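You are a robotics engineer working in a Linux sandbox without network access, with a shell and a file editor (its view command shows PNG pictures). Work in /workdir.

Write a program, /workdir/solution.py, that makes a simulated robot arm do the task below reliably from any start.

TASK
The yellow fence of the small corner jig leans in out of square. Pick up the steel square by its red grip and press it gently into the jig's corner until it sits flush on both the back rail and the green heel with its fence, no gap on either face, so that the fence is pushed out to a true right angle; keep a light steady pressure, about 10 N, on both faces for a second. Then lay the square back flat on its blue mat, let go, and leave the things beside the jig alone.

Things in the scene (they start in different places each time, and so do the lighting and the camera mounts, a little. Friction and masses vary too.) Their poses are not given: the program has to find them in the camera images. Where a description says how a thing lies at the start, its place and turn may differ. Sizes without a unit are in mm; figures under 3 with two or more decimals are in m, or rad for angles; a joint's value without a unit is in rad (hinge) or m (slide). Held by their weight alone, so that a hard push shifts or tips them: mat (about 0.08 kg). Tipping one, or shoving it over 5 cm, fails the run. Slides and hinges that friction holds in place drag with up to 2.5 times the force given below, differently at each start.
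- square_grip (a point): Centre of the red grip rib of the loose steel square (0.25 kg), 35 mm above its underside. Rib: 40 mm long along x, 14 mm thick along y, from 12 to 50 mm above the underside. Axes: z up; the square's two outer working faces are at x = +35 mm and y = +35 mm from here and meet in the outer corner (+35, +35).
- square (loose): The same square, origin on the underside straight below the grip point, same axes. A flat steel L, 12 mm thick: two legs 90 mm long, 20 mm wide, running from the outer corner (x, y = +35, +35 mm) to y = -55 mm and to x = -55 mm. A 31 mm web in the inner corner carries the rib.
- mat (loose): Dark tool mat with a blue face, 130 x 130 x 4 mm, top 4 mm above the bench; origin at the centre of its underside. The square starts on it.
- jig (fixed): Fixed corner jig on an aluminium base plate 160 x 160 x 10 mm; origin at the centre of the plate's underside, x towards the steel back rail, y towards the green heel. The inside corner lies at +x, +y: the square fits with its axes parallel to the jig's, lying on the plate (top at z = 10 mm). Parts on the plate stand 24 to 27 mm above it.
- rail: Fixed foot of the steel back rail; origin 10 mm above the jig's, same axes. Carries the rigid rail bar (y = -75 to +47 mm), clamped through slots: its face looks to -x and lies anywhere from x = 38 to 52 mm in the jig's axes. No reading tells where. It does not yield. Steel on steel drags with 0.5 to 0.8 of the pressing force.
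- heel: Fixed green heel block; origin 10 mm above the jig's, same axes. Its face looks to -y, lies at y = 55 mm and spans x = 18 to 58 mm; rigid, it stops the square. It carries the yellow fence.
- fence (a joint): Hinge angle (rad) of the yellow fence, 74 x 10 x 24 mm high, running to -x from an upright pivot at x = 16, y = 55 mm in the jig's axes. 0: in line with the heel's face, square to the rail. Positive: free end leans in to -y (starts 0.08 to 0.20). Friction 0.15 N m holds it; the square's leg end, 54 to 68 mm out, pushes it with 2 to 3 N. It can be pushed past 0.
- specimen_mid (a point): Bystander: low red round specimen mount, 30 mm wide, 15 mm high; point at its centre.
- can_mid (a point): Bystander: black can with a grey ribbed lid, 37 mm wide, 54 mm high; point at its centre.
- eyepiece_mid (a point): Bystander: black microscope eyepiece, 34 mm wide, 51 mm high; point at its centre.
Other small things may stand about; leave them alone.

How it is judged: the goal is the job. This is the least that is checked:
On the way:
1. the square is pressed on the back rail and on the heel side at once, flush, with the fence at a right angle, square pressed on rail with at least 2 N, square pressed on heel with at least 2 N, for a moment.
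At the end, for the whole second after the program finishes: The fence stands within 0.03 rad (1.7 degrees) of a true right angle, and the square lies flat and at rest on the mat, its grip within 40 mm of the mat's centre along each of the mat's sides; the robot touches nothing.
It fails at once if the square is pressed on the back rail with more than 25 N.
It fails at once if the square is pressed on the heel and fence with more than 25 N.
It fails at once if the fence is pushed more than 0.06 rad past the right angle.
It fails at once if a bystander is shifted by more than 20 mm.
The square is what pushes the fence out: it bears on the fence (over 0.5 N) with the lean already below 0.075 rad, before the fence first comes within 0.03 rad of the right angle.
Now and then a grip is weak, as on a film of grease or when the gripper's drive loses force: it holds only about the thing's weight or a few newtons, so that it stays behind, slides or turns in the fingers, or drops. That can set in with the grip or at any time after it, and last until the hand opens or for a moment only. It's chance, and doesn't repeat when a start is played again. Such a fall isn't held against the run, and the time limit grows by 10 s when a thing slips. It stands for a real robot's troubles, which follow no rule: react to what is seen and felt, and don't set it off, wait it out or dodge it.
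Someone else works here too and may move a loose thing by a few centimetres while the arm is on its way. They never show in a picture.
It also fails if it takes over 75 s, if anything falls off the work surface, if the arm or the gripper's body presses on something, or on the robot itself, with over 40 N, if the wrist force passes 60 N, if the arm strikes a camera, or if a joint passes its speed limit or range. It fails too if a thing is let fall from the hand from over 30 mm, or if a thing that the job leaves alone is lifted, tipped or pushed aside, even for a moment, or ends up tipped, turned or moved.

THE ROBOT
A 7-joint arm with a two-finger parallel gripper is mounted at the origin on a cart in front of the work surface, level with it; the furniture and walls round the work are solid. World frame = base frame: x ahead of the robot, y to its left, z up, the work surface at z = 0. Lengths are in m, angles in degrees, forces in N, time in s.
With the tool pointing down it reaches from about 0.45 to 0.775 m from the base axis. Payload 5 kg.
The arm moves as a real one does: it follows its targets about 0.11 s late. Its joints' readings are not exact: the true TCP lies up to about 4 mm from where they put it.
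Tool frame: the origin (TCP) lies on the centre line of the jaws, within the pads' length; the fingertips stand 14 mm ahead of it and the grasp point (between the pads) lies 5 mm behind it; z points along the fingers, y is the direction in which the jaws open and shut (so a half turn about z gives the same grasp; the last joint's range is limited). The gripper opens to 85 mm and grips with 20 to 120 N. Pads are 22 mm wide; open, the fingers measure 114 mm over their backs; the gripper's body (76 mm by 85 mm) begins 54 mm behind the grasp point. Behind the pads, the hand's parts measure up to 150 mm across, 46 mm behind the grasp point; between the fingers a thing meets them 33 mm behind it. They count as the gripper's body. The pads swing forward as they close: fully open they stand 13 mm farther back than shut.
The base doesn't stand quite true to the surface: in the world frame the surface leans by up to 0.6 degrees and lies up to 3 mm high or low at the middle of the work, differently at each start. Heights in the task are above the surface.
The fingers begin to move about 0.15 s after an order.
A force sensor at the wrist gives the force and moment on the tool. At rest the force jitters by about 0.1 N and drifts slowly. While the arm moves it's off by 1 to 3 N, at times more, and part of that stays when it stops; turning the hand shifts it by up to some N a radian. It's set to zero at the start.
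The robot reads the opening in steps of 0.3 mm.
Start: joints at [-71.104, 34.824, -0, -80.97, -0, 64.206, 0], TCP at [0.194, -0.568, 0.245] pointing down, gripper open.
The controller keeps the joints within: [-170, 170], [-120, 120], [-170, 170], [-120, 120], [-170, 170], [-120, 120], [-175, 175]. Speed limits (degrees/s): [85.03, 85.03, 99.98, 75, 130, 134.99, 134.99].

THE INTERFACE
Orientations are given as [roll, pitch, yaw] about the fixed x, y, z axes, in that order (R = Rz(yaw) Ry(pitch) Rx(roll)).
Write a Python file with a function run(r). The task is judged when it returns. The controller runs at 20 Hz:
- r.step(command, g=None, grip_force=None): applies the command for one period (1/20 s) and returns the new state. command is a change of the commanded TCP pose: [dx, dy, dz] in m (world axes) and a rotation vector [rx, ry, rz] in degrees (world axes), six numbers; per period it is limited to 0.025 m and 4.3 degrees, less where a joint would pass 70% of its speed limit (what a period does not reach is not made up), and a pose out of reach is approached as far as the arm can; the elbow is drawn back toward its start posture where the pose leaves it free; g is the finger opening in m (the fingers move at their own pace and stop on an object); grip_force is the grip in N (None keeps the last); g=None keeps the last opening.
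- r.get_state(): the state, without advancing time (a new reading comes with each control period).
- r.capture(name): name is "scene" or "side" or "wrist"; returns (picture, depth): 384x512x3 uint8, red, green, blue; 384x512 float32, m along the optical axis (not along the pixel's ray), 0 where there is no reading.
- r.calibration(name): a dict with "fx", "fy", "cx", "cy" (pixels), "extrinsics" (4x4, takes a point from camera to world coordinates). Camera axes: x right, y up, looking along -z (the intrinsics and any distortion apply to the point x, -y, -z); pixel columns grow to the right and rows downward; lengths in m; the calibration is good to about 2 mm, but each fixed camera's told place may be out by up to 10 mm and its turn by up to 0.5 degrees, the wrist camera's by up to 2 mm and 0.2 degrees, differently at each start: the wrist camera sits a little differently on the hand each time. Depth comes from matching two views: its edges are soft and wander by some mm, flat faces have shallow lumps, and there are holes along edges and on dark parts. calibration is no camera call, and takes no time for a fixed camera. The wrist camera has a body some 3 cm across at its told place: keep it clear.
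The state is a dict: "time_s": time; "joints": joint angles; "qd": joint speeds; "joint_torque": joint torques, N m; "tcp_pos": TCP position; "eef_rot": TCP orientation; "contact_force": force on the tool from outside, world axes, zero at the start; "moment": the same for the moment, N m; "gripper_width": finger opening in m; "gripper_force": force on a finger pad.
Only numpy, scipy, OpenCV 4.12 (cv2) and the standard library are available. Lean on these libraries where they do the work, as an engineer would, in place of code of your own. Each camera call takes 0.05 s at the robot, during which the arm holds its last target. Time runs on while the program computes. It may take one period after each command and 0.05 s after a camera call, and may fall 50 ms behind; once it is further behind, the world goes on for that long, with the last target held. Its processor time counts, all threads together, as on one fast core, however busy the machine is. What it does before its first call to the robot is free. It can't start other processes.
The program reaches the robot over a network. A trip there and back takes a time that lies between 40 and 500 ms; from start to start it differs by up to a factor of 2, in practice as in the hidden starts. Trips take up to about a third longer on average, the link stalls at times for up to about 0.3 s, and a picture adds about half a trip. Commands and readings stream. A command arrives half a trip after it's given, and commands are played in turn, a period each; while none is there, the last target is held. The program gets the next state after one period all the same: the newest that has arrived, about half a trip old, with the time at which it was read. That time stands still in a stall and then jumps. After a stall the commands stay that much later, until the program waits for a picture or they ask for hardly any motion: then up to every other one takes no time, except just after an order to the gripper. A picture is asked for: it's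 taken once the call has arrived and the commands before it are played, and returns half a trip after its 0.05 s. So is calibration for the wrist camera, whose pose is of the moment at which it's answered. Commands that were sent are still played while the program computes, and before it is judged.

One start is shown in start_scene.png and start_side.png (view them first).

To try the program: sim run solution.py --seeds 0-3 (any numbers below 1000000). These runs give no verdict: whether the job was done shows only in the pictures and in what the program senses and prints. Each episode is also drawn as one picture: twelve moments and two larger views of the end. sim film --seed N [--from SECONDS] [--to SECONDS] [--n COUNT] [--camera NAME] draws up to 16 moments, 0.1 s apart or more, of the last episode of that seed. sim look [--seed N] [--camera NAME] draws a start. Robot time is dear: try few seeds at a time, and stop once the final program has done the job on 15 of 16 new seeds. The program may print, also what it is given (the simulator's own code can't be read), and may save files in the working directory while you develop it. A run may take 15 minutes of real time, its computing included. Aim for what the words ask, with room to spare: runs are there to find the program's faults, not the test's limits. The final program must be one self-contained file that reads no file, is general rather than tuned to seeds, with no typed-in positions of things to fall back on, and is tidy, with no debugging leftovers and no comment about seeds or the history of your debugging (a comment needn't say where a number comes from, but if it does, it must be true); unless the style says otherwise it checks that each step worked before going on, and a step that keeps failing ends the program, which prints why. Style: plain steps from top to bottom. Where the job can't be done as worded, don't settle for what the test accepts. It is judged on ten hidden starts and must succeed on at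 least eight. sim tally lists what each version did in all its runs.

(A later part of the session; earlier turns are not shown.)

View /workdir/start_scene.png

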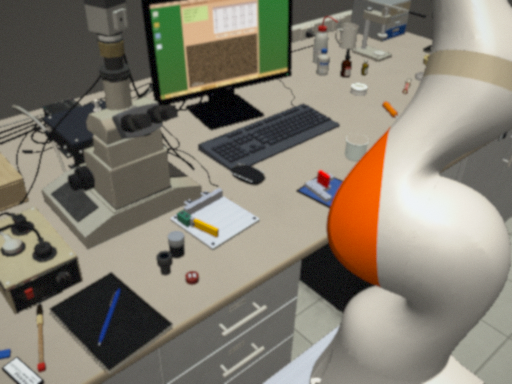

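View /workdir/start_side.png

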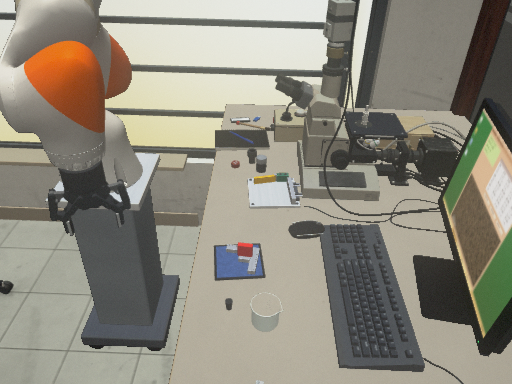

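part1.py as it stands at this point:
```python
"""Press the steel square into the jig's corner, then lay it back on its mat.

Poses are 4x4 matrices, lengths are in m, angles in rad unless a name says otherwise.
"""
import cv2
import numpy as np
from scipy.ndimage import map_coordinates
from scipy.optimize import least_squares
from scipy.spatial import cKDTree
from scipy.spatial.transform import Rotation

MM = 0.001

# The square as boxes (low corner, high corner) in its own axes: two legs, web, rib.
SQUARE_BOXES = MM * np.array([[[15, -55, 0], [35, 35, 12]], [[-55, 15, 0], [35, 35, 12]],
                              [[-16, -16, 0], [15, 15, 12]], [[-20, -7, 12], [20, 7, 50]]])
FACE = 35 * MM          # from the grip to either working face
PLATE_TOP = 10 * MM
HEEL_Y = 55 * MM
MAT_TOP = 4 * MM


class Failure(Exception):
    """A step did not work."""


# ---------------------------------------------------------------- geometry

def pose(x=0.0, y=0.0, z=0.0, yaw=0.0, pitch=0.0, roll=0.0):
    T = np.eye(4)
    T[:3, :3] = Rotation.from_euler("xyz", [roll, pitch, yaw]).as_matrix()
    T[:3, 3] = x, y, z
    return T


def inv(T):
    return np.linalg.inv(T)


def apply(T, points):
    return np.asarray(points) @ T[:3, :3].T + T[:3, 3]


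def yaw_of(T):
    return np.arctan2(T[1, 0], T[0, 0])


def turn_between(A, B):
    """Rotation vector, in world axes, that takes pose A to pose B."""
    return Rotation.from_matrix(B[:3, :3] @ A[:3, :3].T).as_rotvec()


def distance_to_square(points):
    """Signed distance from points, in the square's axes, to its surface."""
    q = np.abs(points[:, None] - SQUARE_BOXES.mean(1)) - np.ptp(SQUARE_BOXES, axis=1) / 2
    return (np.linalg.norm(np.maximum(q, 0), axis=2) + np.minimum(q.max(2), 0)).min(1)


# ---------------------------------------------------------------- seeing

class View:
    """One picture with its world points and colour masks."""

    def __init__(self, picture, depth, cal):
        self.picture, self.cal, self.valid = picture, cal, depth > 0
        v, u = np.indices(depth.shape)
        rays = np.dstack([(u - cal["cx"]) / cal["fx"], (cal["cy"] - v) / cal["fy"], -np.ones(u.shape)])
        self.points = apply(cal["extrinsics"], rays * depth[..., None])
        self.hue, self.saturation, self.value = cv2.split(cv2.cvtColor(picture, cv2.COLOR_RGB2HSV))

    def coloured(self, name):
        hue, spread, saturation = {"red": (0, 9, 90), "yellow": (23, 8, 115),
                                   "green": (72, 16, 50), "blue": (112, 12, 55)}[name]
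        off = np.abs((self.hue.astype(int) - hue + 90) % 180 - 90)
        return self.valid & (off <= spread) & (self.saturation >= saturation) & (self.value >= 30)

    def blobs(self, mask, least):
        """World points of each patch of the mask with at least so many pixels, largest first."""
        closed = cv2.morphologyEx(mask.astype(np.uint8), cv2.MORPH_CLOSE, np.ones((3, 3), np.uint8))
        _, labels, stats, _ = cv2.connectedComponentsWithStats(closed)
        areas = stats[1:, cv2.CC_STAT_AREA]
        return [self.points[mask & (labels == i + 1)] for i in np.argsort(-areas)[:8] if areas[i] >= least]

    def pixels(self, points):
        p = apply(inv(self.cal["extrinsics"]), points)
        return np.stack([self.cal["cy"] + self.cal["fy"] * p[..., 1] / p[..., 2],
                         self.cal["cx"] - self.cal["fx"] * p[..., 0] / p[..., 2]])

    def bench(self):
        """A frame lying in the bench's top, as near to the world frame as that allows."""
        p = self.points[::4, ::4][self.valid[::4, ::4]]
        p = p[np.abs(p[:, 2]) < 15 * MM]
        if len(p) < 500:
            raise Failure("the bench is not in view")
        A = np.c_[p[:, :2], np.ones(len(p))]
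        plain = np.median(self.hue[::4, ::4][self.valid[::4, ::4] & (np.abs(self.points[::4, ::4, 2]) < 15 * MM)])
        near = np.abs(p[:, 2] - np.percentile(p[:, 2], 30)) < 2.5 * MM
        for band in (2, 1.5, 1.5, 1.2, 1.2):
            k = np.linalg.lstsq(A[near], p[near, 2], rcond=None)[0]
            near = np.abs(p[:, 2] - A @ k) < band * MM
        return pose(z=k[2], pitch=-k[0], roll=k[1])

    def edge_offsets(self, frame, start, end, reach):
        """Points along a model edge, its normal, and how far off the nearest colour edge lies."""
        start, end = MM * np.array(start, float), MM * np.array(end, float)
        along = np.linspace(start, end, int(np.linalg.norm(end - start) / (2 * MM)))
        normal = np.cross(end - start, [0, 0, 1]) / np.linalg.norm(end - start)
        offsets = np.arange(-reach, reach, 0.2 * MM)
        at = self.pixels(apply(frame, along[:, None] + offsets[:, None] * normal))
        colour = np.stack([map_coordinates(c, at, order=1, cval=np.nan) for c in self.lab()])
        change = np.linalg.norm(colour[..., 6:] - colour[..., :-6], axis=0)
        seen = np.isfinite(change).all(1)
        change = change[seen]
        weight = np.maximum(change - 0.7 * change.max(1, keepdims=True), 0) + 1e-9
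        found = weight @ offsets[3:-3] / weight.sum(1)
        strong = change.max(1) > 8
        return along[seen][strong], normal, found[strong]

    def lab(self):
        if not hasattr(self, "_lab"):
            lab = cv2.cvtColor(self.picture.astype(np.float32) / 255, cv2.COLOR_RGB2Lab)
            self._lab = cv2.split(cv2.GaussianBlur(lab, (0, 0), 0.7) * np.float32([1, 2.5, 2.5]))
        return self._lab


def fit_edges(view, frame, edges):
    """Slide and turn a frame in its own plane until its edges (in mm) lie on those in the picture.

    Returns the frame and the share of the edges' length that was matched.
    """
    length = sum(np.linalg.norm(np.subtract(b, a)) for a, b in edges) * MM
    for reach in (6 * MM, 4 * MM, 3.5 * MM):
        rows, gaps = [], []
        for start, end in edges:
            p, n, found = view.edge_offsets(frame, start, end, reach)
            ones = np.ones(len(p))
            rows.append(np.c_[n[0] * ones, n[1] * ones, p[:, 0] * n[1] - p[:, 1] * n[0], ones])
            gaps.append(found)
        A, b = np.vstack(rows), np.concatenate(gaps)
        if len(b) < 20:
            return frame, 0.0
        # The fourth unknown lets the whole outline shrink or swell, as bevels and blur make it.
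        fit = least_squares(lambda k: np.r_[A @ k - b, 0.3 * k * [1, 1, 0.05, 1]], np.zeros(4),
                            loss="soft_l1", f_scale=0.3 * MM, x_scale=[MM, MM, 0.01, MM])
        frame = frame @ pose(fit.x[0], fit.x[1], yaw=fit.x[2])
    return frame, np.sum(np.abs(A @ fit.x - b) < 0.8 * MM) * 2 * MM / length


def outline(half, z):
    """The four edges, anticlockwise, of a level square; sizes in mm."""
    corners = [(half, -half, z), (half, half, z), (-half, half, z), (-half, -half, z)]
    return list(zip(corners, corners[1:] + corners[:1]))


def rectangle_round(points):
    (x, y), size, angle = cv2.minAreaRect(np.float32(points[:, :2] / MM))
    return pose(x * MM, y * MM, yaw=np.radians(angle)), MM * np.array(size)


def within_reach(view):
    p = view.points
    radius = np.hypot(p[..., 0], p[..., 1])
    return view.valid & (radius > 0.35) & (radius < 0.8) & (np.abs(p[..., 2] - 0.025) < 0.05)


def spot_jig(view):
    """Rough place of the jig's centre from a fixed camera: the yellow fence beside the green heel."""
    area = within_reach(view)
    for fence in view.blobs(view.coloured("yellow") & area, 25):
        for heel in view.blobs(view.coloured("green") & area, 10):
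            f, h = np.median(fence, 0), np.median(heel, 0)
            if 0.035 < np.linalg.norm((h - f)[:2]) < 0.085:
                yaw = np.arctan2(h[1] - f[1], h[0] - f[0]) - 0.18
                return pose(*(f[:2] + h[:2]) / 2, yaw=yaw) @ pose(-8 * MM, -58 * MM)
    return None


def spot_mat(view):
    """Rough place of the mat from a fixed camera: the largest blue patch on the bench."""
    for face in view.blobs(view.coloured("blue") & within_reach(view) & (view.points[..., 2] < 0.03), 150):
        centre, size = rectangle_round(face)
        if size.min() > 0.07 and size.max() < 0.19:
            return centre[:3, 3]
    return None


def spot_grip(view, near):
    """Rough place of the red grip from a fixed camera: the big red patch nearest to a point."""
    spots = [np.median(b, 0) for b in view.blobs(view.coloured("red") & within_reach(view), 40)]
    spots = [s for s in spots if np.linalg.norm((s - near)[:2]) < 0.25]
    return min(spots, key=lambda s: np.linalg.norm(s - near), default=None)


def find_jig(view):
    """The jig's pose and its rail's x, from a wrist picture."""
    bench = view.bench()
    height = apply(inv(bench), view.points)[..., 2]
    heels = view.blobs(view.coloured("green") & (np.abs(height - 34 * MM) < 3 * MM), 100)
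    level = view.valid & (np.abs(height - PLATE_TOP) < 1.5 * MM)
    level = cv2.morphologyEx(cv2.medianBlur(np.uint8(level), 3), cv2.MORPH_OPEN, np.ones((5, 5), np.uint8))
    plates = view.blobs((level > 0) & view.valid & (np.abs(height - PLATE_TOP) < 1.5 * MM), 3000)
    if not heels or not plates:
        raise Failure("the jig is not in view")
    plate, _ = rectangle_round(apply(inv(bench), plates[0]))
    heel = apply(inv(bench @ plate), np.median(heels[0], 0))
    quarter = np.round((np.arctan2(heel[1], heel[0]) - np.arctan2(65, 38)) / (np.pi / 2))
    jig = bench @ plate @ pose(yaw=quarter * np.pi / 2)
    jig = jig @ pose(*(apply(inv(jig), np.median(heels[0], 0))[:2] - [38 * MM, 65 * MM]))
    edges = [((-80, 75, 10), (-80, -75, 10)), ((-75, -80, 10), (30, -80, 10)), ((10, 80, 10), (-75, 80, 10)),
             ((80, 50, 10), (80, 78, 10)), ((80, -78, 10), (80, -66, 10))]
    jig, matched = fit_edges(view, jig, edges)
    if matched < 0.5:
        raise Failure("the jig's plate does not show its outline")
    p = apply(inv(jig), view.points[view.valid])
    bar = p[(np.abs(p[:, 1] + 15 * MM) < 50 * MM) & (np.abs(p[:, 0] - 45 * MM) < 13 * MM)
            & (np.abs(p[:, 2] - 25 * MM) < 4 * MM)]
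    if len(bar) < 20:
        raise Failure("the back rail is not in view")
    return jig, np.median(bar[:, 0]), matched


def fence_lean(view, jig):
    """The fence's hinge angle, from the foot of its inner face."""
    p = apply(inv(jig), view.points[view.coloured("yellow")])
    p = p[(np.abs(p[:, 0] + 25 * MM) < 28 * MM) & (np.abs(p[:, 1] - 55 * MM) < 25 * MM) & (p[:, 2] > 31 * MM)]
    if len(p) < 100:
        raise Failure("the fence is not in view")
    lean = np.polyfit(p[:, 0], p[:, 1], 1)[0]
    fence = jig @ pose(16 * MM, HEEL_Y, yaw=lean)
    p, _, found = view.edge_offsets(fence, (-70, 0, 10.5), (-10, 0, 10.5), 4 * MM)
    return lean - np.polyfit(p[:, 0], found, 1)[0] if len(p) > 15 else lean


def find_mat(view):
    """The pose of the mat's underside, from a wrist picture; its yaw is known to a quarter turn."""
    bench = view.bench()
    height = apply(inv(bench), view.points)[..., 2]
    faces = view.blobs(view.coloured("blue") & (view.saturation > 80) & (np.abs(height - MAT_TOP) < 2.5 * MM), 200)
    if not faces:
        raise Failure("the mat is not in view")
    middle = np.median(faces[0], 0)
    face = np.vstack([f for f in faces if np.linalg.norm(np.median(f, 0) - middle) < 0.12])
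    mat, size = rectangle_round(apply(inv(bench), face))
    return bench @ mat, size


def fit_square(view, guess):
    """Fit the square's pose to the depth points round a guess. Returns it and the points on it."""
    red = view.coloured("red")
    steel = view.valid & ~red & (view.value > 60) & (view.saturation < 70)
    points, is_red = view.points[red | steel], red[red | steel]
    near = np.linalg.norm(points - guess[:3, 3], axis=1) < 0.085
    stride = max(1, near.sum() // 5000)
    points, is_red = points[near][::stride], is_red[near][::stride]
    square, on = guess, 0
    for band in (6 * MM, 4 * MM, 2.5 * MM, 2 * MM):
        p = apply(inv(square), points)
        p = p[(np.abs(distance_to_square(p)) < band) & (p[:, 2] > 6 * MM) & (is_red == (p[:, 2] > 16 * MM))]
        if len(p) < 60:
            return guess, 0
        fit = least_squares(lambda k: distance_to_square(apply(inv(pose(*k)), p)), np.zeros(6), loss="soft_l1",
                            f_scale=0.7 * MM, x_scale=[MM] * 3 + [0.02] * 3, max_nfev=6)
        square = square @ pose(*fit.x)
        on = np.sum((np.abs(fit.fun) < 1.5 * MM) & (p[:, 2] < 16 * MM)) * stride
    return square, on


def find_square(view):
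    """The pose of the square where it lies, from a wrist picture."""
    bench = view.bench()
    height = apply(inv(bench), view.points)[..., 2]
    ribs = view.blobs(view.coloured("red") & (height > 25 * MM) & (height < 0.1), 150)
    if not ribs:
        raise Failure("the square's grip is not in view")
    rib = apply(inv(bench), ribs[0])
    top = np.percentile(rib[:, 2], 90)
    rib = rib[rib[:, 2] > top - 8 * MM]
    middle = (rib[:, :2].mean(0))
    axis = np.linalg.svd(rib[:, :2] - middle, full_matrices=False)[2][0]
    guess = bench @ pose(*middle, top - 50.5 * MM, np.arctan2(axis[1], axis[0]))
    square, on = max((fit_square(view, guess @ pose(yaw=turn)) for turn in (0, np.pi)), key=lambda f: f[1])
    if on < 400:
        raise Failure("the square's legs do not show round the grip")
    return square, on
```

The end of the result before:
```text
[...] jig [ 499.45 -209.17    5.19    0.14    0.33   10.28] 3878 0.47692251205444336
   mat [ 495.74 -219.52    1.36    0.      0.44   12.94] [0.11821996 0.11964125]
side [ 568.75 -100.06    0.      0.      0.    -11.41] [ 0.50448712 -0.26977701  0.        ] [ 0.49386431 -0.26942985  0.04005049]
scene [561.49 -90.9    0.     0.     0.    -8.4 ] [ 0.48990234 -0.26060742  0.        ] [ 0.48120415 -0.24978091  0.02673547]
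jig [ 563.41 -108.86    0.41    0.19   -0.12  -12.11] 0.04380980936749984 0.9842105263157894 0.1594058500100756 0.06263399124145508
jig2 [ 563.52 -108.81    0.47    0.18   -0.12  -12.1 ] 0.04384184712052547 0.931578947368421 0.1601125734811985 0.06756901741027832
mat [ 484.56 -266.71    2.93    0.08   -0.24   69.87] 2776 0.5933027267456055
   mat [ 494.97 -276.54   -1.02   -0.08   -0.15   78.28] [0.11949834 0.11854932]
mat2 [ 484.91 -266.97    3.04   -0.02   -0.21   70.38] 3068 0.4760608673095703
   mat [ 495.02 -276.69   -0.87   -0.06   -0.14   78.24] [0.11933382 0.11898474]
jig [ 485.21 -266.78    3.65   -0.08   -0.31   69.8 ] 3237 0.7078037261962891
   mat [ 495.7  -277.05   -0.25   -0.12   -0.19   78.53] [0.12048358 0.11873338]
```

```bash
cd /workdir; cat > part2.py <<'E'


# ---------------------------------------------------------------- the arm

def hand(x=0.0, y=0.0, z=0.0, yaw=0.0, lean=0.0):
    """A tool pose pointing down, its wrist leaning back along the tool's -x."""
    return pose(x, y, z, yaw, -lean, np.pi)


def posture(tool):
    """Joints 1, 4 and 7 in degrees for a tool pose, with the elbow upright."""
    wrist = apply(tool, [0, 0, -WRIST_TO_TCP]) - [0, 0, SHOULDER_HEIGHT]
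    bend = np.arccos(np.clip((wrist @ wrist - UPPER_ARM**2 - FOREARM**2) / (2 * UPPER_ARM * FOREARM), -1, 1))
    base = np.arctan2(wrist[1], wrist[0])
    shoulder = (np.arctan2(np.hypot(*wrist[:2]), wrist[2])
                - np.arctan2(FOREARM * np.sin(bend), UPPER_ARM + FOREARM * np.cos(bend)))
    rest = inv(pose(yaw=base, pitch=shoulder + bend)) @ tool @ pose(yaw=np.pi)
    return np.degrees([base, -bend, Rotation.from_matrix(rest[:3, :3]).as_euler("ZYZ")[2]])


def reachable(*tools):
    return all(abs(j4) < 118.5 and abs(j7) < 170 for _, j4, j7 in map(posture, tools))


def clearance(obstacles, *tools):
    """Least gap between the obstacle points and the hand, its camera and the wrist."""
    return min((obstacles.query(apply(t, HAND_BALLS[:, :3]), k=3)[0][:, 2] - HAND_BALLS[:, 3]).min() for t in tools)


class Arm:
    """The robot, with the tool pose last commanded and the newest state."""

    def __init__(self, r):
        self.r, self.state = r, r.get_state()
        self.target = self.tool()
        self.zero = np.zeros(6)

    def tool(self):
        return pose(*self.state["tcp_pos"], *np.radians(self.state["eef_rot"])[::-1])

    def load(self):
        return np.r_[self.state["contact_force"], self.state["moment"]] - self.zero

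    def step(self, to=None, **grip):
        to = self.target if to is None else to
        change = np.r_[to[:3, 3] - self.target[:3, 3], np.degrees(turn_between(self.target, to))]
        self.state, self.target = self.r.step(change, **grip), to

    def hold(self, periods):
        """Stand still; returns the mean load."""
        loads = []
        for _ in range(periods):
            self.step()
            loads.append(self.load())
        return np.mean(loads, 0)

    def settle(self):
        """Wait until the arm has come to rest at its target."""
        still = 0
        for waited in range(40):
            before = self.state["time_s"]
            self.step()
            if self.state["time_s"] > before:
                still = still + 1 if np.abs(self.state["qd"]).max() < 0.4 else 0
            there = np.linalg.norm(self.state["tcp_pos"] - self.target[:3, 3]) < 0.3 * MM
            if still >= (1 if there else 8):
                return

    def tare(self):
        self.zero = self.zero + self.hold(4)

    def glide(self, goal, speed=0.25, stop_force=None):
        """Stream a smooth straight move. Returns False if the force changed by stop_force on the way."""
        start, force = self.target, self.load()[:3]
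        (a1, _, a7), (b1, _, b7) = posture(start), posture(goal)
        spin = yaw_of(goal) - yaw_of(start)
        spin += 2 * np.pi * np.round((np.radians(b1 - b7 - a1 + a7) - spin) / (2 * np.pi))
        tip = Rotation.from_matrix((inv(pose(yaw=spin) @ start) @ goal)[:3, :3]).as_rotvec()
        shift = goal[:3, 3] - start[:3, 3]
        cruise = max(np.linalg.norm(shift) / speed, np.hypot(spin, np.linalg.norm(tip)) / np.radians(70),
                     abs(b7 - a7) / 80)
        rate = np.convolve(np.ones(max(1, int(np.ceil(cruise / PERIOD)))), np.hanning(9)[1:-1])
        for part in np.cumsum(rate) / rate.sum():
            to = np.eye(4)
            to[:3, :3] = (pose(yaw=part * spin) @ start)[:3, :3] @ Rotation.from_rotvec(part * tip).as_matrix()
            to[:3, 3] = start[:3, 3] + part * shift
            self.step(to)
            if stop_force and np.linalg.norm(self.load()[:3] - force) > stop_force:
                return False
        return True

    def move(self, goal, speed=0.25):
        """Move through free space and check that the tool got there."""
        for _ in range(3):
            self.glide(goal, speed)
            self.settle()
            now = self.tool()
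            if np.linalg.norm(now[:3, 3] - goal[:3, 3]) < 1 * MM and np.linalg.norm(turn_between(now, goal)) < 0.003:
                return
            self.target = now
        raise Failure("the arm does not reach %s" % goal[:3, 3].round(3))

    def fingers(self, opening, force=None):
        """Order an opening and wait for the fingers to stop; returns the opening they stopped at."""
        self.step(g=opening, grip_force=force)
        begun, widths = self.state["time_s"], [self.state["gripper_width"]]
        for _ in range(60):
            before = self.state["time_s"]
            self.step()
            if self.state["time_s"] > before:
                widths.append(self.state["gripper_width"])
            moved = abs(widths[-1] - widths[0]) > 2 * MM or self.state["time_s"] > begun + 1.2
            if moved and len(widths) > 4 and np.ptp(widths[-4:]) < 0.4 * MM:
                break
        return widths[-1]

    def look(self, camera="wrist"):
        return View(*self.r.capture(camera), self.r.calibration(camera))
E
python3 - <<'E'
s=open('part1.py').read()
s=s.replace('''MAT_TOP = 4 * MM
''','''MAT_TOP = 4 * MM

PERIOD = 0.05
SHOULDER_HEIGHT, UPPER_ARM, FOREARM, WRIST_TO_TCP = 0.36, 0.42, 0.40, 0.286
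# Balls (centre in tool axes, radius) round the wrist, the flange, the gripper and its camera.
HAND_BALLS = np.array([[0, 0, -0.32, 0.068], [0, 0, -0.286, 0.072], [0, 0, -0.24, 0.06], [0, 0, -0.19, 0.055],
                       [0, 0, -0.14, 0.05], [0, 0, -0.09, 0.05], [0.075, 0.011, -0.128, 0.025]])
''')
open('part1.py','w').write(s)
E
cat > dbg.py <<'E'


import pickle as _pk, traceback as _tb
class _R:
    def __init__(s,r): s.r=r; s.log=[]; s.pics=[]; s.last=r.get_state()
    def get_state(s): return s.r.get_state()
    def step(s,c,**k):
        s.last=s.r.step(c,**k); s.log.append((np.array(c),k,s.last)); return s.last
    def capture(s,n):
        p=s.r.capture(n); s.pics.append([n,p,None,s.last]); return p
    def calibration(s,n):
        c=s.r.calibration(n); s.pics[-1][2]=c; return c
def F(T): return np.r_[T[:3,3]*1000,Rotation.from_matrix(T[:3,:3]).as_euler('xyz',degrees=True)].round(2)
_run=run
def run(r):
    np.set_printoptions(suppress=True,linewidth=200,precision=3)
    global RR
    RR=w=_R(r)
    try: _run(w)
    except Exception: print(_tb.format_exc())
    finally:
        n='d/r_%d.pkl'%(abs(w.pics[0][2]['extrinsics'][0,3])*1e7%100000); print('log',n)
        _pk.dump((w.log,w.pics),open(n,'wb'))
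E
cat > e1.py <<'E'

def run(r):
    arm=Arm(r); side=arm.look('side'); scene=arm.look('scene')
    j0=spot_jig(side); m0=spot_mat(side)
    pts=np.vstack([v.points[v.valid&(v.points[...,2]>.08)&(v.points[...,0]>.5)&(v.points[...,0]<.8)] for v in (side,scene)]); obs=cKDTree(pts)
    arm.step(g=.036)
    arm.glide(hand(m0[0]-.03,m0[1],.14))
    arm.move(hand(j0[0,3]-.06,j0[1,3],.12,0,.1))
    jig,rail,m=find_jig(v:=arm.look()); print(F(jig),rail,m,fence_lean(v,jig), arm.state['time_s'])
    for d in range(0,32,2):
        lean=np.radians(d); 
        grip=pose(z=.0175+.019*np.cos(lean)+.011*np.sin(lean))@hand(lean=lean)@pose(z=.005)
        c=clearance(obs,jig@pose(rail-FACE,.02,.01)@grip)
        if c>.018: break
    print('lean',d,c)
    arm.move(hand(m0[0]-.03,m0[1],.11))
    sq,on=find_square(arm.look()); print(F(sq),on)
    arm.move(pose(z=.045)@sq@grip); print(posture(arm.target),arm.state['joints'])
    sq,on=find_square(arm.look()); print(F(sq),on)
    arm.move(sq@grip,.08); v=arm.look(); print('load',arm.load()); print(F(fit_square(v,sq)[0]))
    print(arm.fingers(0,80),arm.state['gripper_force'],arm.load(),arm.state['time_s'])
    v=arm.look(); s2,on=fit_square(v,sq); print('closed',F(s2),on,F(inv(sq)@s2))
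    arm.move(pose(z=.04)@arm.target); print(arm.load())
    s2,on=fit_square(arm.look(),arm.tool()@inv(grip)); print('lifted',F(grip@inv(arm.tool())@s2),on)
    at=lambda x,y,z,yaw=0: jig@pose(x,y,z,yaw)@grip
    x=rail-FACE-.006; y=-.002; z=.014
    arm.move(at(x,y,.045)); arm.move(at(x,y,z)); arm.tare()
    s2,on=fit_square(arm.look(),arm.tool()@inv(grip)); print('jig',F(grip@inv(arm.tool())@s2),on)
    def L():
        l=arm.load(); R=jig[:3,:3]; return np.r_[l[:3]@R,l[3:]@R]
    def show(t): print(t,round(arm.state['time_s'],2),(np.array([x,y,z])*1e3).round(2),F(inv(jig)@arm.tool()@inv(grip)),L(),arm.state['gripper_width'],round(arm.state['gripper_force'],1))
    def ramp(d,test,n=200):
        nonlocal x,y,z
        for i in range(n):
            x+=d[0];y+=d[1];z+=d[2]; arm.step(at(x,y,z))
            if np.linalg.norm(L()[:3])>1 and i%2==0: show('  ')
            if test(L()): break
        for i in range(4): arm.hold(4); show('hold')
    ramp((0,0,-1e-4),lambda l:l[2]>4); ramp((0,0,1e-4),lambda l:0,15)
    ramp((1e-4,0,0),lambda l:l[0]<-7); arm.look(); ramp((-1e-4,0,0),lambda l:l[0]>-1)
    y+=.006; arm.move(at(x,y,z))
    ramp((0,1.5e-4,0),lambda l:l[1]<-10)
    ramp((1e-4,0,0),lambda l:l[0]<-9)
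    v=arm.look(); s2,on=fit_square(v,arm.tool()@inv(grip)); print('pressed',F(grip@inv(arm.tool())@s2),F(inv(jig)@s2),on)
    arm.move(at(x-.008,y-.02,z+.002),.05); arm.move(at(x-.008,y-.02,.045)); print(fence_lean(arm.look(),jig))
E
cat part1.py part2.py e1.py dbg.py > t.py; sim run t.py --seeds 1
```

```text
seed 1: ran (45.32 s, 1.44 s of it while the program computed)
  peaks (forces smoothed over 0.04 s; joint_speed as a share of its limit): {'wrist_N': 23.6, 'joint_speed': 0.45}
  printed:
    [537.89 -29.19   0.46  -0.13   0.45   1.35] 0.04288689779613242 0.9842105263157894 0.17459007184444303 4.225
    lean 10 0.019580260048770642
    [ 498.47 -209.03    5.15   -0.15    0.54    9.89] 4468
    [ -25.49  -104.53   -44.655] [ -31.381   39.24     7.649 -104.518    1.129   28.704  -36.624]
    [ 498.87 -209.43    4.8    -0.14    0.56    9.65] 4750
    load [ 0.333  2.213  0.44  -0.025  0.171  0.044]
    [ 498.92 -209.42    4.84   -0.1     0.53    9.59]
    0.012915 78.26171278953552 [-2.799  2.105 10.246 -0.027  0.45   0.017] 14.925
    closed [ 498.97 -208.4     4.72   -0.14    0.32    9.69] 5397 [ 0.27  0.99 -0.07 -0.01 -0.24  0.05]
    [ 0.058  2.073 -2.088 -0.05   0.263  0.041]
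    lifted [ 0.25  1.3  -0.2   0.06 -0.05  0.49] 5104
    jig [ 0.28  0.87 -0.33  0.01 -0.12  0.22] 5244
       24.3 [ 1.89 -2.    9.9 ] [ 1.89 -2.02 10.31 -0.   -0.01  0.  ] [-0.794  0.054  6.669 -0.123 -0.073  0.001] 0.012915 78.8
    hold 24.5 [ 1.89 -2.    9.9 ] [ 2.22 -2.06 10.27 -0.01 -0.04  0.  ] [-2.406  0.281 15.777 -0.077 -0.036  0.015] 0.012915 80.0
    hold 24.7 [ 1.89 -2.    9.9 ] [ 2.21 -2.04 10.25 -0.01 -0.05  0.  ] [-2.584  0.282 16.053 -0.076 -0.027  0.015] 0.012915 80.0
    hold 24.9 [ 1.89 -2.    9.9 ] [ 2.19 -2.04 10.24 -0.   -0.04  0.  ] [-2.591  0.337 15.776 -0.082 -0.024  0.015] 0.012915 80.0
    hold 25.1 [ 1.89 -2.    9.9 ] [ 2.17 -2.04 10.23 -0.   -0.04  0.  ] [-2.549  0.23  15.827 -0.076 -0.027  0.013] 0.012915 80.0
       25.15 [ 1.89 -2.   10.  ] [ 2.25 -2.06 10.27 -0.   -0.05 -0.  ] [-2.585  0.193 15.963 -0.07  -0.019  0.015] 0.012915 80.0
       25.25 [ 1.89 -2.   10.2 ] [ 2.22 -2.   10.24 -0.   -0.04  0.01] [-1.939  0.205 14.419 -0.077 -0.084  0.014] 0.012915 79.9
       25.35 [ 1.89 -2.   10.4 ] [ 2.19 -2.06 10.31 -0.01 -0.04  0.  ] [ 0.849 -0.226  5.744 -0.107 -0.357  0.002] 0.012915 78.9
       25.45 [ 1.89 -2.   10.6 ] [ 2.   -2.02 10.32 -0.   -0.02  0.  ] [ 0.192 -0.118  1.453 -0.065 -0.114  0.006] 0.012915 78.1
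    hold 26.05 [ 1.89 -2.   11.4 ] [ 1.8  -1.99 11.35  0.    0.01  0.  ] [ 0.158  0.011  0.126  0.002 -0.006 -0.001] 0.012915 77.9
    hold 26.25 [ 1.89 -2.   11.4 ] [ 1.78 -1.98 11.34  0.    0.01  0.  ] [ 0.1    0.011 -0.16   0.002  0.002  0.003] 0.012915 77.9
    hold 26.45 [ 1.89 -2.   11.4 ] [ 1.81 -2.   11.36  0.    0.01 -0.  ] [-0.028 -0.018 -0.026 -0.006  0.004  0.006] 0.012915 77.9
    hold 26.64 [ 1.89 -2.   11.4 ] [ 1.77 -2.   11.34  0.    0.01 -0.  ] [ 0.042  0.01  -0.088  0.004  0.001  0.   ] 0.012915 77.9
       29.9 [ 8.39 -2.   11.4 ] [ 7.59 -2.04 11.3  -0.    0.03 -0.  ] [-1.367 -0.088  0.156 -0.005  0.29   0.041] 0.012915 77.9
       30.0 [ 8.59 -2.   11.4 ] [ 7.66 -2.02 11.25  0.    0.05 -0.  ] [-2.645 -0.06   0.285 -0.013  0.578  0.063] 0.012915 78.0
       30.1 [ 8.79 -2.   11.4 ] [ 7.7  -2.   11.2   0.    0.07  0.  ] [-4.241 -0.067  0.573 -0.01   0.879  0.075] 0.012915 78.0
       30.2 [ 8.99 -2.   11.4 ] [ 7.8  -2.03 11.18  0.    0.08 -0.  ] [-5.652 -0.101  0.655 -0.01   1.182  0.08 ] 0.012915 78.1
       30.3 [ 9.19 -2.   11.4 ] [ 7.8  -1.99 11.09  0.01  0.11 -0.  ] [-6.906 -0.03   0.912 -0.016  1.49   0.077] 0.012915 78.1
    hold 30.55 [ 9.29 -2.   11.4 ] [ 7.93 -1.97 10.97  0.01  0.16  0.  ] [-10.566   0.039   1.575  -0.012   2.252   0.078] 0.012915 78.2
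    hold 30.75 [ 9.29 -2.   11.4 ] [ 7.93 -1.96 10.9   0.01  0.18 -0.  ] [-11.297  -0.112   1.746  -0.041   2.38    0.063] 0.012915 78.2
    hold 30.95 [ 9.29 -2.   11.4 ] [ 7.95 -1.94 10.91  0.01  0.18  0.01] [-11.036  -0.1     1.536  -0.046   2.344   0.064] 0.012915 78.2
    hold 31.15 [ 9.29 -2.   11.4 ] [ 7.95 -1.94 10.92  0.01  0.18  0.  ] [-11.039  -0.002   1.607  -0.044   2.345   0.069] 0.012915 78.2
       31.43 [ 9.19 -2.   11.4 ] [ 7.97 -1.96 10.92  0.01  0.18  0.  ] [-10.988  -0.144   1.558  -0.041   2.348   0.063] 0.012915 78.2
       31.53 [ 8.99 -2.   11.4 ] [ 7.92 -1.94 10.89  0.01  0.18 -0.  ] [-10.556  -0.042   1.167  -0.043   2.279   0.069] 0.012915 78.2
       31.63 [ 8.79 -2.   11.4 ] [ 7.92 -1.98 10.94  0.01  0.16  0.  ] [-8.276 -0.014 -1.064 -0.035  1.923  0.06 ] 0.012915 78.1
       31.73 [ 8.59 -2.   11.4 ] [ 7.82 -1.98 10.95  0.01  0.15 -0.  ] [-7.274  0.031 -0.84  -0.005  1.644  0.067] 0.012915 78.0
       31.83 [ 8.39 -2.   11.4 ] [ 7.82 -1.97 11.01  0.01  0.12  0.  ] [-5.964  0.185 -0.672  0.009  1.358  0.07 ] 0.012915 78.0
       31.93 [ 8.19 -2.   11.4 ] [ 7.82 -1.98 11.1   0.01  0.1   0.  ] [-4.662  0.133 -0.649  0.007  1.069  0.07 ] 0.012915 78.0
       32.03 [ 7.99 -2.   11.4 ] [ 7.78 -1.97 11.16  0.01  0.07 -0.  ] [-3.509  0.132 -0.539  0.006  0.778  0.066] 0.012915 78.0
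       32.13 [ 7.79 -2.   11.4 ] [ 7.73 -1.97 11.2   0.01  0.05 -0.  ] [-2.21   0.082 -0.303  0.009  0.5    0.054] 0.012915 78.0
       32.23 [ 7.59 -2.   11.4 ] [ 7.66 -2.02 11.27  0.    0.03 -0.  ] [-1.118  0.004 -0.057  0.006  0.219  0.026] 0.012915 78.0
    hold 32.48 [ 7.49 -2.   11.4 ] [ 7.42 -1.99 11.36 -0.    0.01  0.  ] [-0.118  0.051  0.021 -0.001  0.     0.   ] 0.012915 77.9
    hold 32.68 [ 7.49 -2.   11.4 ] [ 7.38 -1.99 11.35  0.    0.01 -0.  ] [-0.136  0.059 -0.063  0.001 -0.002 -0.002] 0.012915 77.9
    hold 32.88 [ 7.49 -2.   11.4 ] [ 7.35 -2.   11.34 -0.    0.01  0.01] [-0.155  0.052  0.08   0.004 -0.003  0.003] 0.012915 77.9
    hold 33.08 [ 7.49 -2.   11.4 ] [ 7.37 -2.02 11.36 -0.    0.01 -0.  ] [-0.143  0.069  0.021  0.002 -0.003 -0.004] 0.012915 77.9
       34.98 [ 7.49  8.05 11.4 ] [ 7.38  7.48 11.33 -0.    0.01 -0.  ] [ 0.004 -1.042  0.047 -0.211 -0.021  0.013] 0.012915 77.9
       35.08 [ 7.49  8.35 11.4 ] [ 7.4   7.64 11.36 -0.01  0.01 -0.  ] [ 0.096 -2.683  0.087 -0.562 -0.052  0.039] 0.012915 78.0
       35.18 [ 7.49  8.65 11.4 ] [ 7.43  7.83 11.36 -0.02  0.   -0.01] [ 0.105 -4.157  0.366 -0.871 -0.054  0.06 ] 0.012915 78.0
       35.28 [ 7.49  8.95 11.4 ] [ 7.41  8.05 11.37 -0.02  0.   -0.01] [ 0.081 -4.088  0.419 -0.885 -0.036  0.058] 0.012915 78.0
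       35.38 [ 7.49  9.25 11.4 ] [ 7.4   8.41 11.36 -0.02  0.01 -0.01] [ 0.206 -3.894  0.19  -0.879 -0.058  0.059] 0.012915 78.0
       35.48 [ 7.49  9.55 11.4 ] [ 7.41  8.72 11.35 -0.02  0.   -0.01] [ 0.072 -4.053  0.352 -0.887 -0.041  0.062] 0.012915 78.0
       35.58 [ 7.49  9.85 11.4 ] [ 7.43  9.01 11.39 -0.02  0.   -0.01] [-0.059 -4.099  0.172 -0.903 -0.018  0.067] 0.012915 78.0
       35.68 [ 7.49 10.15 11.4 ] [ 7.42  9.28 11.37 -0.02  0.   -0.01] [ 0.022 -4.086  0.22  -0.877 -0.042  0.062] 0.012915 78.0
       35.78 [ 7.49 10.45 11.4 ] [ 7.39  9.55 11.37 -0.02  0.01 -0.01] [-0.06  -4.223  0.21  -0.891 -0.025  0.068] 0.012915 78.0
       35.88 [ 7.49 10.75 11.4 ] [ 7.41  9.89 11.36 -0.02  0.   -0.01] [ 0.197 -3.936  0.036 -0.896 -0.037  0.065] 0.012915 78.0
       35.98 [ 7.49 11.05 11.4 ] [ 7.42 10.19 11.38 -0.02  0.   -0.01] [-0.182 -3.935  0.287 -0.895 -0.025  0.075] 0.012915 78.0
       36.08 [ 7.49 11.35 11.4 ] [ 7.4  10.5  11.37 -0.02  0.   -0.01] [-0.002 -4.096  0.159 -0.892 -0.025  0.068] 0.012915 78.0
       36.18 [ 7.49 11.65 11.4 ] [ 7.43 10.85 11.37 -0.02  0.   -0.  ] [-0.105 -3.971  0.317 -0.9   -0.019  0.066] 0.012915 78.0
       36.28 [ 7.49 11.95 11.4 ] [ 7.44 11.11 11.39 -0.02  0.   -0.01] [-0.205 -3.946  0.083 -0.886 -0.012  0.062] 0.012915 78.0
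       36.38 [ 7.49 12.25 11.4 ] [ 7.4  11.37 11.37 -0.02  0.01 -0.01] [-0.132 -4.115  0.368 -0.895 -0.003  0.068] 0.012915 78.0
       36.48 [ 7.49 12.55 11.4 ] [ 7.38 11.73 11.34 -0.02  0.01 -0.01] [-0.168 -4.042  0.166 -0.889 -0.01   0.076] 0.012915 78.0
       36.58 [ 7.49 12.85 11.4 ] [ 7.41 12.02 11.35 -0.02  0.01 -0.01] [-0.238 -4.094  0.164 -0.904  0.01   0.075] 0.012915 78.0
       36.68 [ 7.49 13.15 11.4 ] [ 7.37 12.27 11.34 -0.02  0.01 -0.01] [-0.126 -4.066  0.216 -0.89  -0.006  0.075] 0.012915 78.0
       36.78 [ 7.49 13.45 11.4 ] [ 7.4  12.62 11.36 -0.02  0.01 -0.  ] [-0.121 -4.111  0.005 -0.895  0.011  0.073] 0.012915 78.0
       36.87 [ 7.49 13.75 11.4 ] [ 7.4  12.84 11.35 -0.02  0.01 -0.01] [-0.112 -4.128  0.185 -0.896  0.014  0.067] 0.012915 78.0
       36.98 [ 7.49 14.05 11.4 ] [ 7.36 13.21 11.34 -0.02  0.01 -0.  ] [-0.288 -4.093  0.255 -0.896  0.027  0.068] 0.012915 78.0
       37.08 [ 7.49 14.35 11.4 ] [ 7.37 13.53 11.32 -0.02  0.01 -0.01] [-0.252 -4.123  0.142 -0.894  0.01   0.066] 0.012915 78.0
       37.18 [ 7.49 14.65 11.4 ] [ 7.39 13.8  11.36 -0.02  0.01 -0.01] [-0.263 -3.973  0.068 -0.906  0.043  0.079] 0.012915 78.0
       37.28 [ 7.49 14.95 11.4 ] [ 7.38 14.1  11.35 -0.02  0.01 -0.01] [-0.348 -4.115  0.062 -0.898  0.044  0.072] 0.012915 78.0
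       37.38 [ 7.49 15.25 11.4 ] [ 7.37 14.37 11.34 -0.02  0.01 -0.01] [-0.146 -3.87  -0.009 -0.906  0.045  0.078] 0.012915 78.0
       37.48 [ 7.49 15.55 11.4 ] [ 7.36 14.7  11.34 -0.02  0.01 -0.01] [ 0.073 -4.052 -0.028 -0.896  0.034  0.077] 0.012915 78.0
       37.58 [ 7.49 15.85 11.4 ] [ 7.36 15.01 11.37 -0.02  0.01 -0.01] [-0.158 -4.133  0.117 -0.903  0.049  0.076] 0.012915 78.0
       37.68 [ 7.49 16.15 11.4 ] [ 7.35 15.3  11.34 -0.02  0.01 -0.01] [-0.236 -4.002  0.081 -0.89   0.057  0.082] 0.012915 78.0
       37.79 [ 7.49 16.45 11.4 ] [ 7.36 15.61 11.37 -0.02  0.01 -0.01] [-0.273 -4.099  0.037 -0.903  0.053  0.076] 0.012915 78.0
       37.88 [ 7.49 16.75 11.4 ] [ 7.38 15.84 11.35 -0.02  0.01 -0.01] [-0.371 -4.208  0.197 -0.909  0.064  0.085] 0.012915 78.0
       37.98 [ 7.49 17.05 11.4 ] [ 7.33 16.18 11.34 -0.02  0.01 -0.01] [-0.401 -3.98  -0.006 -0.897  0.063  0.073] 0.012915 78.0
       38.08 [ 7.49 17.35 11.4 ] [ 7.37 16.42 11.35 -0.02  0.01 -0.01] [-0.484 -4.016 -0.014 -0.907  0.079  0.08 ] 0.012915 78.0
       38.18 [ 7.49 17.65 11.4 ] [ 7.34 16.78 11.35 -0.02  0.01 -0.  ] [-0.198 -3.956 -0.079 -0.906  0.062  0.082] 0.012915 78.0
       38.28 [ 7.49 17.95 11.4 ] [ 7.35 17.04 11.31 -0.02  0.01 -0.01] [-0.106 -4.129  0.129 -0.895  0.07   0.081] 0.012915 78.0
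       38.38 [ 7.49 18.25 11.4 ] [ 7.35 17.36 11.34 -0.02  0.01 -0.01] [-0.242 -4.015  0.23  -0.9    0.077  0.09 ] 0.012915 78.1
       38.48 [ 7.49 18.55 11.4 ] [ 7.35 17.65 11.34 -0.02  0.01 -0.01] [-0.283 -4.154  0.145 -0.909  0.096  0.081] 0.012915 78.0
       38.58 [ 7.49 18.85 11.4 ] [ 7.36 17.92 11.38 -0.02  0.01 -0.01] [-0.428 -4.08  -0.04  -0.902  0.09   0.084] 0.012915 78.0
       38.68 [ 7.49 19.15 11.4 ] [ 7.35 18.28 11.33 -0.02  0.01 -0.  ] [-0.383 -4.022  0.057 -0.906  0.093  0.085] 0.012915 78.0
       38.78 [ 7.49 19.45 11.4 ] [ 7.3  18.53 11.32 -0.02  0.02 -0.01] [-0.319 -4.186  0.182 -0.92   0.087  0.091] 0.012915 78.1
       38.88 [ 7.49 19.75 11.4 ] [ 7.31 18.7  11.32 -0.03  0.02 -0.02] [-0.724 -6.488  0.623 -1.427  0.156 -0.062] 0.012915 78.1
       38.92 [ 7.49 20.05 11.4 ] [ 7.27 18.79 11.3  -0.02  0.02 -0.02] [-0.944 -7.328  0.652 -1.621  0.177 -0.105] 0.012915 78.2
       38.92 [ 7.49 20.35 11.4 ] [ 7.27 18.79 11.3  -0.02  0.02 -0.02] [-0.944 -7.328  0.652 -1.621  0.177 -0.105] 0.012915 78.2
       39.18 [ 7.49 20.65 11.4 ] [ 7.3  18.94 11.37 -0.05  0.02 -0.05] [ -1.372 -12.338   1.801  -2.711   0.258  -0.333] 0.012915 78.4
    hold 39.38 [ 7.49 20.65 11.4 ] [ 7.3  19.04 11.38 -0.06  0.02 -0.06] [ -1.5   -15.192   2.097  -3.333   0.294  -0.464] 0.012915 78.5
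    hold 39.58 [ 7.49 20.65 11.4 ] [ 7.35 19.18 11.38 -0.08  0.01 -0.08] [ -2.093 -19.363   2.961  -4.225   0.366  -0.654] 0.012915 78.6
    hold 39.78 [ 7.49 20.65 11.4 ] [ 7.3  19.07 11.38 -0.08  0.02 -0.09] [ -2.236 -19.687   3.056  -4.305   0.38   -0.67 ] 0.012915 78.7
    hold 39.98 [ 7.49 20.65 11.4 ] [ 7.29 19.03 11.39 -0.08  0.02 -0.09] [ -2.264 -20.095   3.177  -4.4     0.387  -0.687] 0.012915 78.7
       40.03 [ 7.59 20.65 11.4 ] [ 7.33 19.07 11.41 -0.08  0.01 -0.09] [ -2.141 -20.117   3.201  -4.404   0.385  -0.681] 0.012915 78.7
       40.13 [ 7.79 20.65 11.4 ] [ 7.24 19.09 11.34 -0.08  0.02 -0.09] [ -2.239 -20.11    3.258  -4.406   0.387  -0.685] 0.012915 78.7
       40.23 [ 7.99 20.65 11.4 ] [ 7.35 19.08 11.38 -0.08  0.02 -0.09] [ -2.649 -19.856   2.444  -4.402   0.503  -0.682] 0.012915 78.6
       40.33 [ 8.19 20.65 11.4 ] [ 7.39 19.12 11.32 -0.08  0.04 -0.09] [ -3.246 -19.945   1.505  -4.416   0.658  -0.676] 0.012915 78.5
       40.42 [ 8.39 20.65 11.4 ] [ 7.49 19.12 11.24 -0.08  0.05 -0.09] [ -3.334 -19.868   1.03   -4.422   0.726  -0.677] 0.012915 78.4
       40.53 [ 8.59 20.65 11.4 ] [ 7.67 19.09 11.23 -0.08  0.06 -0.09] [ -3.571 -19.719   0.514  -4.419   0.76   -0.673] 0.012915 78.3
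       40.62 [ 8.79 20.65 11.4 ] [ 7.84 19.08 11.26 -0.08  0.06 -0.09] [ -4.894 -19.943   1.947  -4.408   1.021  -0.66 ] 0.012915 78.5
       40.73 [ 8.99 20.65 11.4 ] [ 7.88 19.1  11.21 -0.08  0.08 -0.08] [ -6.968 -20.176   3.333  -4.4     1.382  -0.666] 0.012915 79.1
       40.83 [ 9.19 20.65 11.4 ] [ 7.95 19.09 11.18 -0.08  0.1  -0.09] [ -8.353 -20.072   4.095  -4.404   1.669  -0.665] 0.012915 79.2
    hold 41.08 [ 9.29 20.65 11.4 ] [ 8.04 19.08 11.04 -0.08  0.15 -0.09] [-11.66  -20.311   4.884  -4.411   2.397  -0.657] 0.012915 79.4
    hold 41.27 [ 9.29 20.65 11.4 ] [ 8.05 19.06 11.04 -0.08  0.16 -0.1 ] [-11.468 -20.352   4.868  -4.422   2.352  -0.673] 0.012915 79.5
    hold 41.46 [ 9.29 20.65 11.4 ] [ 8.08 19.1  11.02 -0.08  0.16 -0.09] [-11.53  -20.304   4.957  -4.426   2.353  -0.674] 0.012915 79.5
    hold 41.68 [ 9.29 20.65 11.4 ] [ 8.05 19.07 11.03 -0.08  0.16 -0.09] [-11.561 -20.226   4.896  -4.423   2.361  -0.671] 0.012915 79.5
    pressed [ 0.15  1.18 -0.33 -0.17 -0.1   0.32] [ 8.19 20.25 10.7  -0.25  0.06  0.24] 4920
    0.003594855901414666
    log d/r_202.pkl
seed 1 drawn, picture: /workdir/pics/film_4_1.png
1 run
```

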